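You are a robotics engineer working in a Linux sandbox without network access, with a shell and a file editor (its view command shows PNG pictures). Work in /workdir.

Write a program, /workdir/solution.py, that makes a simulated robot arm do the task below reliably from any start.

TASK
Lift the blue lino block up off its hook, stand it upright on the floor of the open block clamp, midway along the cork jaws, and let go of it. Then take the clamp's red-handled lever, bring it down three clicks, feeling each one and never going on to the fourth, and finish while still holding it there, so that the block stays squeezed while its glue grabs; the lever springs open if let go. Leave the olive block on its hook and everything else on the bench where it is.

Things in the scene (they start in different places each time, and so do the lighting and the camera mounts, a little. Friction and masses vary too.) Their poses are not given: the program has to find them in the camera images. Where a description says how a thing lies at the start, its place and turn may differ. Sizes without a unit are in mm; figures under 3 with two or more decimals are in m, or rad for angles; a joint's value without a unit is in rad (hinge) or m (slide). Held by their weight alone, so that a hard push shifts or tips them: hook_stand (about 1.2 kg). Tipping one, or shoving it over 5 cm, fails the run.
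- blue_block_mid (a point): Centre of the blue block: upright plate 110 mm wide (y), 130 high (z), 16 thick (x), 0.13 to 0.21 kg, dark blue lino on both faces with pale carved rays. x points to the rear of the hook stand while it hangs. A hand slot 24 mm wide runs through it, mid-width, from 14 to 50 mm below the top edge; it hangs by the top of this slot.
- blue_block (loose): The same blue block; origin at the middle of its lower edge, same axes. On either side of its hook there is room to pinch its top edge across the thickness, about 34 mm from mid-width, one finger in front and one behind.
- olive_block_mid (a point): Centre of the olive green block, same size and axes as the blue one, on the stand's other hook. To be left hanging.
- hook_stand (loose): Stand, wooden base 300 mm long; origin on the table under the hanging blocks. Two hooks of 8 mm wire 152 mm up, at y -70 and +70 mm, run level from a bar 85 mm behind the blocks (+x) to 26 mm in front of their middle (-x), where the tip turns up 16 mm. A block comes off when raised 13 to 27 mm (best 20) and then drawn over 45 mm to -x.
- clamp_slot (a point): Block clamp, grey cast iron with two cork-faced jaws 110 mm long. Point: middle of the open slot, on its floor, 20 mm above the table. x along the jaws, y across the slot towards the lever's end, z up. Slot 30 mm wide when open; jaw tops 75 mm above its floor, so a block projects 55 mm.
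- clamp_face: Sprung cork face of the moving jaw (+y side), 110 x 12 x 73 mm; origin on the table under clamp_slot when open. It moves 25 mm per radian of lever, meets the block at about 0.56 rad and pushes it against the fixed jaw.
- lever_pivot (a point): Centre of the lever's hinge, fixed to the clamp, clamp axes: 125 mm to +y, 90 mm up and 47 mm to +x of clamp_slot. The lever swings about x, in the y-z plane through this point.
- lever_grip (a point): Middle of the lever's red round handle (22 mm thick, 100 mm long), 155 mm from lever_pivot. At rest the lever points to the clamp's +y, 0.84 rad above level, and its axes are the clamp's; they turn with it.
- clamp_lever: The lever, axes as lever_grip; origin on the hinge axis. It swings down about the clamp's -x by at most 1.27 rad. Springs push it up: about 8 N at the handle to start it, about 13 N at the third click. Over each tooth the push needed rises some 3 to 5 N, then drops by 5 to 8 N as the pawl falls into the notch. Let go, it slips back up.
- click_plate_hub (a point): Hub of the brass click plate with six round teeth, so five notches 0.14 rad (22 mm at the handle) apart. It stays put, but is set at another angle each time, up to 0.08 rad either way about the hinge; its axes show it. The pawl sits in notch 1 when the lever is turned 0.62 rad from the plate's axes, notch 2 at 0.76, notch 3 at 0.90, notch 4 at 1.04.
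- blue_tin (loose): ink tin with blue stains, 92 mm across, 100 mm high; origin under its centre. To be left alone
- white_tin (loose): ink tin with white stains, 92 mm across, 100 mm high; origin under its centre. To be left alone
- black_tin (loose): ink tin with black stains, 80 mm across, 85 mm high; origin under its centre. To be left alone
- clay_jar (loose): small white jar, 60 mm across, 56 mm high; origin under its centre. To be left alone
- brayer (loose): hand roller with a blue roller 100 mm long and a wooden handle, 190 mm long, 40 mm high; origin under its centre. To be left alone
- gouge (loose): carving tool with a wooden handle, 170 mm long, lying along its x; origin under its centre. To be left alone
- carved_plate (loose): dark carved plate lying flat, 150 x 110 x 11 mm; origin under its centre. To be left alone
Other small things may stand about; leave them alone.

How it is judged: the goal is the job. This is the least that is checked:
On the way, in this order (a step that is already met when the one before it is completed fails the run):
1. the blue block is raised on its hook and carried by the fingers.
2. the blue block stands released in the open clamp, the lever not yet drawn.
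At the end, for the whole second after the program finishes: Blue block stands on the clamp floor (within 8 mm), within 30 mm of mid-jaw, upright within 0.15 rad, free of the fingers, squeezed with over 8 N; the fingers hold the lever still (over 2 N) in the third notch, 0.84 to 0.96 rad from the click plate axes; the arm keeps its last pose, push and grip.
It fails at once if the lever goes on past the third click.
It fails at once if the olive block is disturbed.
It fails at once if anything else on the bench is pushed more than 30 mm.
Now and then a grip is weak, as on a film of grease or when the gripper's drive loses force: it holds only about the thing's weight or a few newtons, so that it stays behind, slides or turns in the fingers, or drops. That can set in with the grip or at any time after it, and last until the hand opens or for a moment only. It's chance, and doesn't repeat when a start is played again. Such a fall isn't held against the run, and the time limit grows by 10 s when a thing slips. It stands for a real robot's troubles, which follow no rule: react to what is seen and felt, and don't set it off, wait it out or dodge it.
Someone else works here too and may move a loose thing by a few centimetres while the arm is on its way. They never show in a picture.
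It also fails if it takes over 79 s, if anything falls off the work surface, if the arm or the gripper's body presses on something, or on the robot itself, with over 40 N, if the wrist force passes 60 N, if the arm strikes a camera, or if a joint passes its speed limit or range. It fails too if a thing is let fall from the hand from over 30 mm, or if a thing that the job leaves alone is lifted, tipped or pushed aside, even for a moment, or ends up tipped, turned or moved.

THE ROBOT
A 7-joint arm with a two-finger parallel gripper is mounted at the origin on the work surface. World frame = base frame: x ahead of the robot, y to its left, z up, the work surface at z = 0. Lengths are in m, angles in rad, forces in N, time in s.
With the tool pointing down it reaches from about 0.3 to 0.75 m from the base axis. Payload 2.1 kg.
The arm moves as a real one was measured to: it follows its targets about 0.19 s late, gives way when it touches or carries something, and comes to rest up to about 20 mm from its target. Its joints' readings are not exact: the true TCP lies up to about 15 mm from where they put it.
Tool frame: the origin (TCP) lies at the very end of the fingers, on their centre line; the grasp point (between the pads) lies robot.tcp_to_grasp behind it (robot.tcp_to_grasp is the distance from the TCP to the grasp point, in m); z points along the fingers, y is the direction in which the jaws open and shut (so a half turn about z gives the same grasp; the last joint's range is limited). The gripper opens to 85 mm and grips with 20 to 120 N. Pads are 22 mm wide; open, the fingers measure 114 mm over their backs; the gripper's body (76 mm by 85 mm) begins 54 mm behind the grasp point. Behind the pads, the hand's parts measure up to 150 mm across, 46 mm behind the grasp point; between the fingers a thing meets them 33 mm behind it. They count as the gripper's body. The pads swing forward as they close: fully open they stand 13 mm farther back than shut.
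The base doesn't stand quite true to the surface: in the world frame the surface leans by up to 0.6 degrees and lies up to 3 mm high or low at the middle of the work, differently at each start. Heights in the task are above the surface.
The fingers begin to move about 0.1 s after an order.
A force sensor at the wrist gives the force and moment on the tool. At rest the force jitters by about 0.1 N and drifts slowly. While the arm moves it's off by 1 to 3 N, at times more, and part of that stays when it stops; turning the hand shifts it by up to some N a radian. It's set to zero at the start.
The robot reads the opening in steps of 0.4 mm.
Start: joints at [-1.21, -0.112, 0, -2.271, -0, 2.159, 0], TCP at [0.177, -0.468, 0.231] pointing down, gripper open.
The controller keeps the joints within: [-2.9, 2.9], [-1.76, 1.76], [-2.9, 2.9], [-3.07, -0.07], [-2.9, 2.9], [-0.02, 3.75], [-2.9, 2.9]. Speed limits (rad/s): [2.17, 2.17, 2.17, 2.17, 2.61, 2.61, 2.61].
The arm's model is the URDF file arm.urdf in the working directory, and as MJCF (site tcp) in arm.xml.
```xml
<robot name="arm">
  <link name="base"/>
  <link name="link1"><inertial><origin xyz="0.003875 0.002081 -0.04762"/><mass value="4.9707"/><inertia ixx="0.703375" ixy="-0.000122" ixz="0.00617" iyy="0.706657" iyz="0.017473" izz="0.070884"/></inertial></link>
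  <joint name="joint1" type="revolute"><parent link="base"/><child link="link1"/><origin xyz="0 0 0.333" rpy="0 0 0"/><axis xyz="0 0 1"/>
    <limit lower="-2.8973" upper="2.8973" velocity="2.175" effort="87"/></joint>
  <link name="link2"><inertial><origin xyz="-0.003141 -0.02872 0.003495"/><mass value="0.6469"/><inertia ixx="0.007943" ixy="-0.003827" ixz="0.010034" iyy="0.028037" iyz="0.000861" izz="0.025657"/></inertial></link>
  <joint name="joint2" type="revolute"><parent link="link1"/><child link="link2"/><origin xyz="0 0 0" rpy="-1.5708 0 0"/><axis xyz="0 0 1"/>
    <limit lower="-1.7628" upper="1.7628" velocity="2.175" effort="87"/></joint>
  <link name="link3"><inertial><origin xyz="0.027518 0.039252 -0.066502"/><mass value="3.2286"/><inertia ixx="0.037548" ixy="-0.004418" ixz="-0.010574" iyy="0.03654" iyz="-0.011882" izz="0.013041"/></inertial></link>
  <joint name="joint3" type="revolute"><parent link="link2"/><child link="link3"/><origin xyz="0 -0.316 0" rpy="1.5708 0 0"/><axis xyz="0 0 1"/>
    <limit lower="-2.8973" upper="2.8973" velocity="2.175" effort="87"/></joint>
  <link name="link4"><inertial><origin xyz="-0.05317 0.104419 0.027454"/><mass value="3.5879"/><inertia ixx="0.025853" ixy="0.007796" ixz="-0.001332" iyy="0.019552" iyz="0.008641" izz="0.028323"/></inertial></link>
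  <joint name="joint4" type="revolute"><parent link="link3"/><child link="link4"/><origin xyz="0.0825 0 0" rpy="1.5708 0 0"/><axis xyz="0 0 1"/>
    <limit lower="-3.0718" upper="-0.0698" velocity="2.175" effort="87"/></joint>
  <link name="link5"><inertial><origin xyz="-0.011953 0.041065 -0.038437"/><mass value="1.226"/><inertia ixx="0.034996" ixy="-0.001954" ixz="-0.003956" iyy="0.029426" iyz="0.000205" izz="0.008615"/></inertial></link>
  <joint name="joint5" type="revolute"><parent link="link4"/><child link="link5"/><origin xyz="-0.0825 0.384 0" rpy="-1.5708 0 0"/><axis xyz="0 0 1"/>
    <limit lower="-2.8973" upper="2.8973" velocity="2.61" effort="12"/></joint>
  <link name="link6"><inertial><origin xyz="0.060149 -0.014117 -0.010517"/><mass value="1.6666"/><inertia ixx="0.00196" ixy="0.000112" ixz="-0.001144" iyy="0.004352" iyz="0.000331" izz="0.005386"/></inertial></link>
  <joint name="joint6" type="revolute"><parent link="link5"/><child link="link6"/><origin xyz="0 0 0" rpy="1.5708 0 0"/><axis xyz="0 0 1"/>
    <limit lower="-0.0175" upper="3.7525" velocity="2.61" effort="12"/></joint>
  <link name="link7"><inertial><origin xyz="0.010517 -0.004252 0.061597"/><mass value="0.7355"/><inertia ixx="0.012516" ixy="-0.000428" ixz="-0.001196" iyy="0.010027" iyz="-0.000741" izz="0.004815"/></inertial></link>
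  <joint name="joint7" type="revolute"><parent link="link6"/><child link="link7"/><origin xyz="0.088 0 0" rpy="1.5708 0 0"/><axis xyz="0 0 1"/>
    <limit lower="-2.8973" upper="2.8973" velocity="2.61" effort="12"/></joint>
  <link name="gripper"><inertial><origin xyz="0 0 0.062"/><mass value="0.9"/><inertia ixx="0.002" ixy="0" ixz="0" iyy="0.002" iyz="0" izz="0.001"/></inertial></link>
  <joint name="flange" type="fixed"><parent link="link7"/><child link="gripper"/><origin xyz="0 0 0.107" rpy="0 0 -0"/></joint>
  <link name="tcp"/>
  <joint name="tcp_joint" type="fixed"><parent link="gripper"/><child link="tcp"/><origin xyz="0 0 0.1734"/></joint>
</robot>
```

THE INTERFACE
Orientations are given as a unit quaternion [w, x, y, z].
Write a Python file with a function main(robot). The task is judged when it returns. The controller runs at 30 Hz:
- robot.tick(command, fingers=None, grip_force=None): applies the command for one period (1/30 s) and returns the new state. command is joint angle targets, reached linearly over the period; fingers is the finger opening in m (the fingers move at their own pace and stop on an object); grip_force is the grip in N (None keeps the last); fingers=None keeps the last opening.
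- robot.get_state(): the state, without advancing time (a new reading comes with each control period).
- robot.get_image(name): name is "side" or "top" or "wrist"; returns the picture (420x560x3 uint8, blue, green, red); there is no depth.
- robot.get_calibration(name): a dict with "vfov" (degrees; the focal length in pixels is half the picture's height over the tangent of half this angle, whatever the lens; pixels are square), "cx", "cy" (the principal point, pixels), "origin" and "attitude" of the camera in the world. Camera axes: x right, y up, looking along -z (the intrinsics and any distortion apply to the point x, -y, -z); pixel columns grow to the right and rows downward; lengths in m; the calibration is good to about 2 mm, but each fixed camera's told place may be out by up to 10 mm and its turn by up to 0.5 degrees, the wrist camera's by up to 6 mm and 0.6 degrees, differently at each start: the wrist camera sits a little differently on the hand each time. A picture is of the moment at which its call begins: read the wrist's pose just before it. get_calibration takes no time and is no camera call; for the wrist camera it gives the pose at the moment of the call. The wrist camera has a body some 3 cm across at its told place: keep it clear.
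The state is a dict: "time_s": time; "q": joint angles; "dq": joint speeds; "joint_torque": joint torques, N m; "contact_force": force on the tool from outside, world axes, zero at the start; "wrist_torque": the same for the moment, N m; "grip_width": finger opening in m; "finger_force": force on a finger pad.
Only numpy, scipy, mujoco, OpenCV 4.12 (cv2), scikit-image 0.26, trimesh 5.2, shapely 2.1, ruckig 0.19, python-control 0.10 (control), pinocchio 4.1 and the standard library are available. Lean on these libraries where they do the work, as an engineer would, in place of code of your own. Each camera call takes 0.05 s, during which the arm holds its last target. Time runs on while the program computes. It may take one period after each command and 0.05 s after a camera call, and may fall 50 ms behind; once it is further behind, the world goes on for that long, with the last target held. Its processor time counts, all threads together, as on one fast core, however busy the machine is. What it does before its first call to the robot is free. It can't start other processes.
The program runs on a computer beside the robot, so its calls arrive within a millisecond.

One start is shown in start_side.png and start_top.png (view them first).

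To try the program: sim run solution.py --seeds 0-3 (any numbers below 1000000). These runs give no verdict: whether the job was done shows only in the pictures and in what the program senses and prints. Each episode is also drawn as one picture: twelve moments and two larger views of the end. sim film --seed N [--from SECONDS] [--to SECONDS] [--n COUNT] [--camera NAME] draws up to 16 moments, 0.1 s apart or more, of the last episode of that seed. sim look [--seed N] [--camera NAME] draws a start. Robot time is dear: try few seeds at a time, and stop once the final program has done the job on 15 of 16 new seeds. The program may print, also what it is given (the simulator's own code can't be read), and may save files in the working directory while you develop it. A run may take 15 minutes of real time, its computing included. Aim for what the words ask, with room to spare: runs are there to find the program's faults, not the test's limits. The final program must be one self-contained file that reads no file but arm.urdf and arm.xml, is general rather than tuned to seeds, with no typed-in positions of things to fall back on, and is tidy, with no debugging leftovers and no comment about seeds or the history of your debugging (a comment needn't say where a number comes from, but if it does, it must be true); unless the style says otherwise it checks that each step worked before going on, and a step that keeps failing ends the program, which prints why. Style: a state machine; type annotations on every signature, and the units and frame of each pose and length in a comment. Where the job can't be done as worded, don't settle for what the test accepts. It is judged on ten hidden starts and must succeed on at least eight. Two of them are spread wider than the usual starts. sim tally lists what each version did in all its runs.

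View /workdir/start_side.png

View /workdir/start_top.png

```bash
cd /workdir; ls -la; cat arm.xml; sim --help; nproc; which python python3; python3 -V
```

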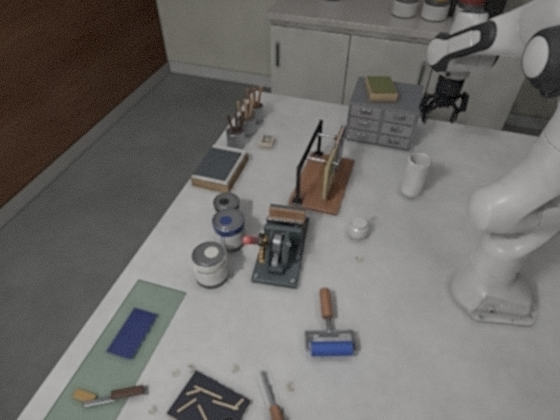

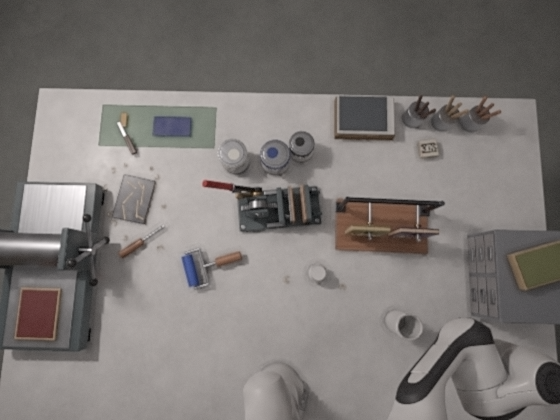

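```text
total 612
drwxr-xr-x  3 agent agent   4096 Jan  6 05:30 .
drwxr-xr-x 23 root  root    4096 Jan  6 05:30 ..
-rw-r--r--  1 agent agent   3563 Jan  1  1970 arm.urdf
-rw-r--r--  1 agent agent   2532 Jan  1  1970 arm.xml
drwxr-xr-x  2 agent agent   4096 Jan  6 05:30 pics
-rw-r--r--  1 agent agent 320159 Jan  1  1970 start_side.png
-rw-r--r--  1 agent agent 282604 Jan  1  1970 start_top.png
<mujoco model="arm">
  <compiler angle="radian" eulerseq="XYZ"/>
  <worldbody>
    <body name="link1" pos="0 0 0.333" euler="0 0 0">
      <joint name="joint1" axis="0 0 1" range="-2.8973 2.8973" armature="0.161"/>
      <inertial pos="0.003875 0.002081 -0.04762" mass="4.9707" fullinertia="0.703375 0.706657 0.070884 -0.000122 0.00617 0.017473"/>
      <body name="link2" pos="0 0 0" euler="-1.5708 0 0">
        <joint name="joint2" axis="0 0 1" range="-1.7628 1.7628" armature="0.236"/>
        <inertial pos="-0.003141 -0.02872 0.003495" mass="0.6469" fullinertia="0.007943 0.028037 0.025657 -0.003827 0.010034 0.000861"/>
        <body name="link3" pos="0 -0.316 0" euler="1.5708 0 0">
          <joint name="joint3" axis="0 0 1" range="-2.8973 2.8973" armature="0.154"/>
          <inertial pos="0.027518 0.039252 -0.066502" mass="3.2286" fullinertia="0.037548 0.03654 0.013041 -0.004418 -0.010574 -0.011882"/>
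          <body name="link4" pos="0.0825 0 0" euler="1.5708 0 0">
            <joint name="joint4" axis="0 0 1" range="-3.0718 -0.0698" armature="0.104"/>
            <inertial pos="-0.05317 0.104419 0.027454" mass="3.5879" fullinertia="0.025853 0.019552 0.028323 0.007796 -0.001332 0.008641"/>
            <body name="link5" pos="-0.0825 0.384 0" euler="-1.5708 0 0">
              <joint name="joint5" axis="0 0 1" range="-2.8973 2.8973" armature="0.0567"/>
              <inertial pos="-0.011953 0.041065 -0.038437" mass="1.226" fullinertia="0.034996 0.029426 0.008615 -0.001954 -0.003956 0.000205"/>
              <body name="link6" pos="0 0 0" euler="1.5708 0 0">
                <joint name="joint6" axis="0 0 1" range="-0.0175 3.7525" armature="0.0485"/>
                <inertial pos="0.060149 -0.014117 -0.010517" mass="1.6666" fullinertia="0.00196 0.004352 0.005386 0.000112 -0.001144 0.000331"/>
                <body name="link7" pos="0.088 0 0" euler="1.5708 0 0">
                  <joint name="joint7" axis="0 0 1" range="-2.8973 2.8973" armature="0.033"/>
                  <inertial pos="0.010517 -0.004252 0.061597" mass="0.7355" fullinertia="0.012516 0.010027 0.004815 -0.000428 -0.001196 -0.000741"/>
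                  <body name="gripper" pos="0 0 0.107" euler="0 0 -0">
                    <inertial pos="0 0 0.062" mass="0.9" diaginertia="0.002 0.002 0.001"/>
                    <site name="tcp" pos="0 0 0.1734"/>
                  </body>
                </body>
              </body>
            </body>
          </body>
        </body>
      </body>
    </body>
  </worldbody>
</mujoco>usage: sim [-h] {run,look,film,tally} ...

positional arguments:
  {run,look,film,tally}

options:
  -h, --help            show this help message and exit
4
/bin/python
/bin/python3
Python 3.13.15
```

```bash
cd /workdir; for c in run look film tally; do sim $c --help; done; ls pics; sim look --seed 1; sim look --seed 2 --camera top; sim look --seed 2 --camera wrist; ls pics
```

```text
usage: sim run [-h] [--seeds SEEDS] [--film] program

positional arguments:
  program

options:
  -h, --help     show this help message and exit
  --seeds SEEDS
  --film
usage: sim look [-h] [--seed SEED] [--camera CAMERA]

options:
  -h, --help       show this help message and exit
  --seed SEED
  --camera CAMERA
usage: sim film [-h] [--seed SEED] [--from START] [--to STOP] [--n N]
                [--camera CAMERA]

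options:
  -h, --help       show this help message and exit
  --seed SEED
  --from START
  --to STOP
  --n N
  --camera CAMERA
usage: sim tally [-h] [program]

positional arguments:
  program

options:
  -h, --help  show this help message and exit
picture: /workdir/pics/look_1.png
picture: /workdir/pics/look_2.png
picture: /workdir/pics/look_3.png
look_1.png
look_2.png
look_3.png
```

View /workdir/pics/look_1.png

View /workdir/pics/look_2.png

View /workdir/pics/look_3.png

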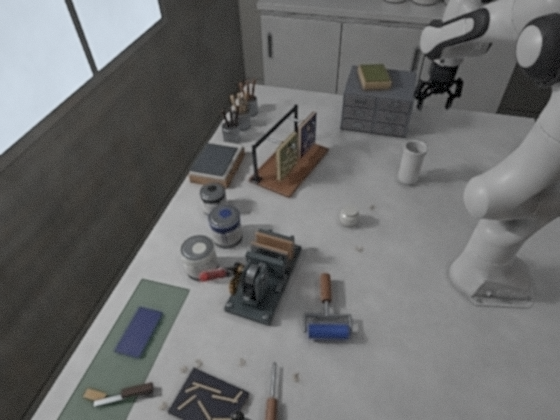

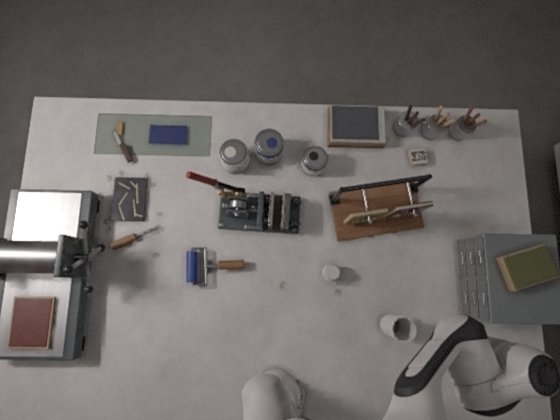

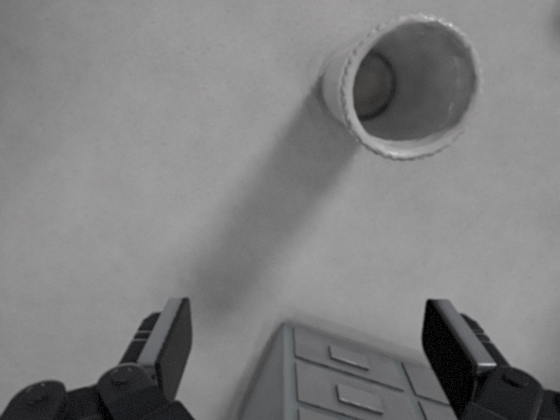

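```bash
cd /workdir; mkdir -p d; cat > probe0.py <<'E'
import numpy as np, cv2, pickle, time, os
def main(robot):
    s=robot.get_state(); 
    out={'s':s}
    for n in ('side','top','wrist'):
        out[n]=(robot.get_calibration(n),robot.get_image(n))
        print(n,out[n][0])
    print(s, robot.tcp_to_grasp, [a for a in dir(robot) if a[0]!='_'])
    pickle.dump(out,open('d/s0_%d.pkl'%time.time_ns(),'wb'))
E
sim run probe0.py --seeds 0-7; ls d pics
```

```text
seed 0: ran (1.45 s)
  peaks (forces smoothed over 0.04 s; joint_speed as a share of its limit): {'wrist_N': 0.09, 'joint_speed': 0.0}
  printed:
    side {'vfov': 54.15095148571182, 'cx': 284.1652009172981, 'cy': 207.85038983664086, 'origin': array([0.33633745, 0.75399366, 0.969585  ]), 'attitude': array([-0.13923235, -0.04779345,  0.3696596 ,  0.91743224])}
    top {'vfov': 57.12090071267123, 'cx': 280.78913289082504, 'cy': 209.93550813891923, 'origin': array([ 0.33996237, -0.01153301,  1.27359294]), 'attitude': array([-0.70017348, -0.06848711,  0.06624728,  0.70758598])}
    wrist {'vfov': 54.3989352307174, 'cx': 279.91784446159653, 'cy': 207.59362068811902, 'origin': array([ 0.14005168, -0.39386282,  0.37212254]), 'attitude': array([ 0.97120356, -0.1570501 , -0.02877196,  0.17683633])}
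    {'time_s': 0.0, 'q': array([-1.21000126e+00, -1.04544128e-01,  2.59184782e-06, -2.26988582e+00,
           -1.32675598e-07,  2.15923476e+00,  2.69388839e-06]), 'dq': array([-0.00298503, -0.00114878, -0.00200876,  0.0001757 ,  0.00160002,
            0.00416431,  0.00067391]), 'joint_torque': array([ -0.0914049 , -27.22492102,  -0.14793848,  22.92210106,
             0.57377913,   2.60916903,  -0.03035276]), 'contact_force': array([0., 0., 0.]), 'wrist_torque': array([-0.00210752, -0.00136322, -0.00317005]), 'finger_force': 0.0, 'grip_width': 0.085426} 0.0187 ['MotionError', 'get_calibration', 'get_image', 'get_state', 'tcp_to_grasp', 'tick']
seed 1: ran (1.45 s)
  peaks (forces smoothed over 0.04 s; joint_speed as a share of its limit): {'wrist_N': 0.06, 'joint_speed': 0.0}
  printed:
    side {'vfov': 54.15095148571182, 'cx': 284.1652009172981, 'cy': 207.85038983664086, 'origin': array([0.34395052, 0.77382785, 0.97874448]), 'attitude': array([-0.11881382, -0.05035013,  0.36903487,  0.92041371])}
    top {'vfov': 57.12090071267123, 'cx': 280.78913289082504, 'cy': 209.93550813891923, 'origin': array([0.32797201, 0.0083453 , 1.29056068]), 'attitude': array([-0.68863147, -0.06993635,  0.0650707 ,  0.71879163])}
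    wrist {'vfov': 54.3989352307174, 'cx': 279.91784446159653, 'cy': 207.59362068811902, 'origin': array([ 0.14005623, -0.39386126,  0.37211921]), 'attitude': array([ 0.97120325, -0.15705225, -0.02877228,  0.17683608])}
    {'time_s': 0.0, 'q': array([-1.20999982e+00, -1.04548712e-01,  3.29844485e-07, -2.26988921e+00,
            3.35890666e-07,  2.15923956e+00, -8.77053588e-07]), 'dq': array([-0.00267151, -0.00022586,  0.0031819 ,  0.00199101,  0.00154194,
            0.00297609,  0.00182821]), 'joint_torque': array([  0.17745773, -27.25020002,   0.15698445,  22.94899129,
             0.61429947,   2.61950872,  -0.03187881]), 'contact_force': array([0., 0., 0.]), 'wrist_torque': array([ 0.00312823, -0.00715726,  0.00211755]), 'finger_force': 0.0, 'grip_width': 0.085426} 0.0187 ['MotionError', 'get_calibration', 'get_image', 'get_state', 'tcp_to_grasp', 'tick']
seed 2: ran (1.45 s)
  peaks (forces smoothed over 0.04 s; joint_speed as a share of its limit): {'wrist_N': 0.05, 'joint_speed': 0.0}
  printed:
    side {'vfov': 54.15095148571182, 'cx': 284.1652009172981, 'cy': 207.85038983664086, 'origin': array([0.33146901, 0.77273456, 1.00443007]), 'attitude': array([-0.13675209, -0.05709873,  0.36643388,  0.91856672])}
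    top {'vfov': 57.12090071267123, 'cx': 280.78913289082504, 'cy': 209.93550813891923, 'origin': array([0.32994161, 0.01367405, 1.29773106]), 'attitude': array([ 0.70908849,  0.06342531, -0.07654604, -0.69807696])}
    wrist {'vfov': 54.3989352307174, 'cx': 279.91784446159653, 'cy': 207.59362068811902, 'origin': array([ 0.14005867, -0.39385248,  0.37211012]), 'attitude': array([ 0.97120366, -0.15704951, -0.02877183,  0.1768363 ])}
    {'time_s': 0.0, 'q': array([-1.20999734e+00, -1.04541064e-01,  1.25473819e-06, -2.26988551e+00,
           -1.33115513e-06,  2.15924038e+00,  2.64376828e-07]), 'dq': array([ 0.00186695,  0.00027062,  0.00192595, -0.00357727,  0.00114403,
            0.0012435 ,  0.00085157]), 'joint_torque': array([ -0.15407683, -27.20626524,  -0.25967705,  22.92677419,
             0.58565914,   2.61357824,  -0.0781427 ]), 'contact_force': array([0., 0., 0.]), 'wrist_torque': array([ 0.00078783,  0.00411019, -0.00223856]), 'finger_force': 0.0, 'grip_width': 0.085426} 0.0187 ['MotionError', 'get_calibration', 'get_image', 'get_state', 'tcp_to_grasp', 'tick']
seed 3: ran (1.45 s)
  peaks (forces smoothed over 0.04 s; joint_speed as a share of its limit): {'wrist_N': 0.08, 'joint_speed': 0.0}
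  printed:
    side {'vfov': 54.15095148571182, 'cx': 284.1652009172981, 'cy': 207.85038983664086, 'origin': array([0.30605764, 0.78429253, 0.96281783]), 'attitude': array([-0.12935784, -0.05650075,  0.38758883,  0.91096054])}
    top {'vfov': 57.12090071267123, 'cx': 280.78913289082504, 'cy': 209.93550813891923, 'origin': array([0.33192163, 0.00239946, 1.29424544]), 'attitude': array([ 0.71236716,  0.06476147, -0.05850529, -0.69635918])}
    wrist {'vfov': 54.3989352307174, 'cx': 279.91784446159653, 'cy': 207.59362068811902, 'origin': array([ 0.14005377, -0.39386   ,  0.37212391]), 'attitude': array([ 0.97120265, -0.15705561, -0.02877299,  0.17683624])}
    {'time_s': 0.0, 'q': array([-1.20999898e+00, -1.04554497e-01, -2.83989411e-07, -2.26988681e+00,
            2.68967355e-06,  2.15923860e+00,  9.19995563e-07]), 'dq': array([ 0.00034839,  0.00203243, -0.00023952, -0.00119528,  0.00011905,
           -0.00217605, -0.00029187]), 'joint_torque': array([-2.66102397e-01, -2.73505523e+01, -4.07882339e-01,  2.28241047e+01,
            5.80463151e-01,  2.62494059e+00, -2.13260790e-02]), 'contact_force': array([0., 0., 0.]), 'wrist_torque': array([-0.00208198, -0.00289432, -0.00442592]), 'finger_force': 0.0, 'grip_width': 0.085426} 0.0187 ['MotionError', 'get_calibration', 'get_image', 'get_state', 'tcp_to_grasp', 'tick']
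seed 4: ran (1.45 s)
  peaks (forces smoothed over 0.04 s; joint_speed as a share of its limit): {'wrist_N': 0.06, 'joint_speed': 0.0}
  printed:
    side {'vfov': 54.15095148571182, 'cx': 284.1652009172981, 'cy': 207.85038983664086, 'origin': array([0.35714112, 0.74652569, 0.99504505]), 'attitude': array([-0.11388023, -0.03814642,  0.36350976,  0.92381643])}
    top {'vfov': 57.12090071267123, 'cx': 280.78913289082504, 'cy': 209.93550813891923, 'origin': array([ 0.32676236, -0.0037644 ,  1.29479327]), 'attitude': array([ 0.73514376,  0.07056124, -0.06712057, -0.67087972])}
    wrist {'vfov': 54.3989352307174, 'cx': 279.91784446159653, 'cy': 207.59362068811902, 'origin': array([ 0.14005764, -0.39386335,  0.37212068]), 'attitude': array([ 0.97120289, -0.15705409, -0.02877268,  0.17683635])}
    {'time_s': 0.0, 'q': array([-1.20999902e+00, -1.04552670e-01,  1.00292039e-06, -2.26988684e+00,
            7.79991988e-07,  2.15923848e+00, -2.77542154e-06]), 'dq': array([-0.00092047, -0.00046473, -0.00139516,  0.00133902,  0.00123977,
           -0.00060904,  0.00012656]), 'joint_torque': array([  0.14036119, -27.37597254,   0.04717166,  22.88582668,
             0.5644148 ,   2.65963544,  -0.08983414]), 'contact_force': array([0., 0., 0.]), 'wrist_torque': array([ 0.00822078, -0.00590451,  0.00882818]), 'finger_force': 0.0, 'grip_width': 0.085426} 0.0187 ['MotionError', 'get_calibration', 'get_image', 'get_state', 'tcp_to_grasp', 'tick']
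seed 5: ran (1.45 s)
  peaks (forces smoothed over 0.04 s; joint_speed as a share of its limit): {'wrist_N': 0.05, 'joint_speed': 0.0}
  printed:
    side {'vfov': 54.15095148571182, 'cx': 284.1652009172981, 'cy': 207.85038983664086, 'origin': array([0.31685857, 0.76109927, 0.99096696]), 'attitude': array([-0.12003569, -0.06098353,  0.37084017,  0.9188852 ])}
    top {'vfov': 57.12090071267123, 'cx': 280.78913289082504, 'cy': 209.93550813891923, 'origin': array([0.32955515, 0.00718619, 1.27856571]), 'attitude': array([-0.69763478, -0.06288405,  0.06966927,  0.71027988])}
    wrist {'vfov': 54.3989352307174, 'cx': 279.91784446159653, 'cy': 207.59362068811902, 'origin': array([ 0.14005553, -0.39385326,  0.37211177]), 'attitude': array([ 0.971204  , -0.15704754, -0.02877143,  0.17683627])}
    {'time_s': 0.0, 'q': array([-1.20999894e+00, -1.04538623e-01,  4.86471066e-07, -2.26988806e+00,
            1.02611785e-06,  2.15923629e+00, -3.26047297e-06]), 'dq': array([-1.43287869e-03, -2.44608173e-03,  1.08020700e-03, -6.91737833e-05,
            1.53551905e-03, -4.40744043e-03, -1.87452018e-03]), 'joint_torque': array([-8.94982247e-02, -2.71977960e+01, -1.78948847e-01,  2.28861568e+01,
            5.57473917e-01,  2.60736442e+00, -1.20878944e-02]), 'contact_force': array([0., 0., 0.]), 'wrist_torque': array([-0.00069475,  0.00185963,  0.002981  ]), 'finger_force': 0.0, 'grip_width': 0.085426} 0.0187 ['MotionError', 'get_calibration', 'get_image', 'get_state', 'tcp_to_grasp', 'tick']
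seed 6: ran (1.45 s)
  peaks (forces smoothed over 0.04 s; joint_speed as a share of its limit): {'wrist_N': 0.04, 'joint_speed': 0.0}
  printed:
    side {'vfov': 54.15095148571182, 'cx': 284.1652009172981, 'cy': 207.85038983664086, 'origin': array([0.3416811 , 0.76198632, 0.98430952]), 'attitude': array([-0.12983443, -0.04233501,  0.37721244,  0.91600302])}
    top {'vfov': 57.12090071267123, 'cx': 280.78913289082504, 'cy': 209.93550813891923, 'origin': array([ 0.36388657, -0.0090613 ,  1.28831127]), 'attitude': array([ 0.70966557,  0.05893203, -0.06077433, -0.69943425])}
    wrist {'vfov': 54.3989352307174, 'cx': 279.91784446159653, 'cy': 207.59362068811902, 'origin': array([ 0.14005572, -0.39386195,  0.37211893]), 'attitude': array([ 0.97120342, -0.15705098, -0.02877206,  0.17683627])}
    {'time_s': 0.0, 'q': array([-1.21000146e+00, -1.04547421e-01,  4.52193320e-07, -2.26988809e+00,
           -1.93850870e-06,  2.15924050e+00, -3.30463825e-07]), 'dq': array([ 1.39932447e-04, -3.23429977e-04, -1.31061409e-03,  1.49285094e-03,
            6.27154522e-04, -2.71056429e-04,  4.32692586e-05]), 'joint_torque': array([  0.17164416, -27.21024143,   0.08109058,  22.91995407,
             0.53826934,   2.63207271,  -0.06265118]), 'contact_force': array([0., 0., 0.]), 'wrist_torque': array([0.00361668, 0.00131615, 0.00167744]), 'finger_force': 0.0, 'grip_width': 0.085426} 0.0187 ['MotionError', 'get_calibration', 'get_image', 'get_state', 'tcp_to_grasp', 'tick']
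seed 7: ran (1.45 s)
  peaks (forces smoothed over 0.04 s; joint_speed as a share of its limit): {'wrist_N': 0.06, 'joint_speed': 0.0}
  printed:
    side {'vfov': 54.15095148571182, 'cx': 284.1652009172981, 'cy': 207.85038983664086, 'origin': array([0.31212144, 0.74931719, 0.99196035]), 'attitude': array([-0.12114267, -0.06052135,  0.3543921 ,  0.92523935])}
    top {'vfov': 57.12090071267123, 'cx': 280.78913289082504, 'cy': 209.93550813891923, 'origin': array([ 0.30711106, -0.01424846,  1.27407724]), 'attitude': array([ 0.74297423,  0.07983054, -0.07066013, -0.66077495])}
    wrist {'vfov': 54.3989352307174, 'cx': 279.91784446159653, 'cy': 207.59362068811902, 'origin': array([ 0.14006208, -0.39386634,  0.37211359]), 'attitude': array([ 0.97120366, -0.15704965, -0.02877177,  0.1768362 ])}
    {'time_s': 0.0, 'q': array([-1.21000081e+00, -1.04540837e-01,  1.42014151e-07, -2.26988869e+00,
            8.83776913e-07,  2.15923678e+00, -3.73092676e-07]), 'dq': array([ 0.00016722,  0.00042241,  0.00237855, -0.0017638 ,  0.00100042,
            0.00057095, -0.00128939]), 'joint_torque': array([-1.46068448e-01, -2.72348182e+01, -3.77193621e-01,  2.29762629e+01,
            5.60391227e-01,  2.56310328e+00, -2.66595461e-02]), 'contact_force': array([0., 0., 0.]), 'wrist_torque': array([-0.00441479,  0.00295652,  0.00800939]), 'finger_force': 0.0, 'grip_width': 0.085426} 0.0187 ['MotionError', 'get_calibration', 'get_image', 'get_state', 'tcp_to_grasp', 'tick']
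8 run
d:
s0_1799213464708912573.pkl
s0_1799213464935104167.pkl
s0_1799213465371118248.pkl
s0_1799213465932488414.pkl
s0_1799213469784970316.pkl
s0_1799213470206242793.pkl
s0_1799213470985072433.pkl
s0_1799213471527173586.pkl

pics:
look_1.png
look_2.png
look_3.png
```

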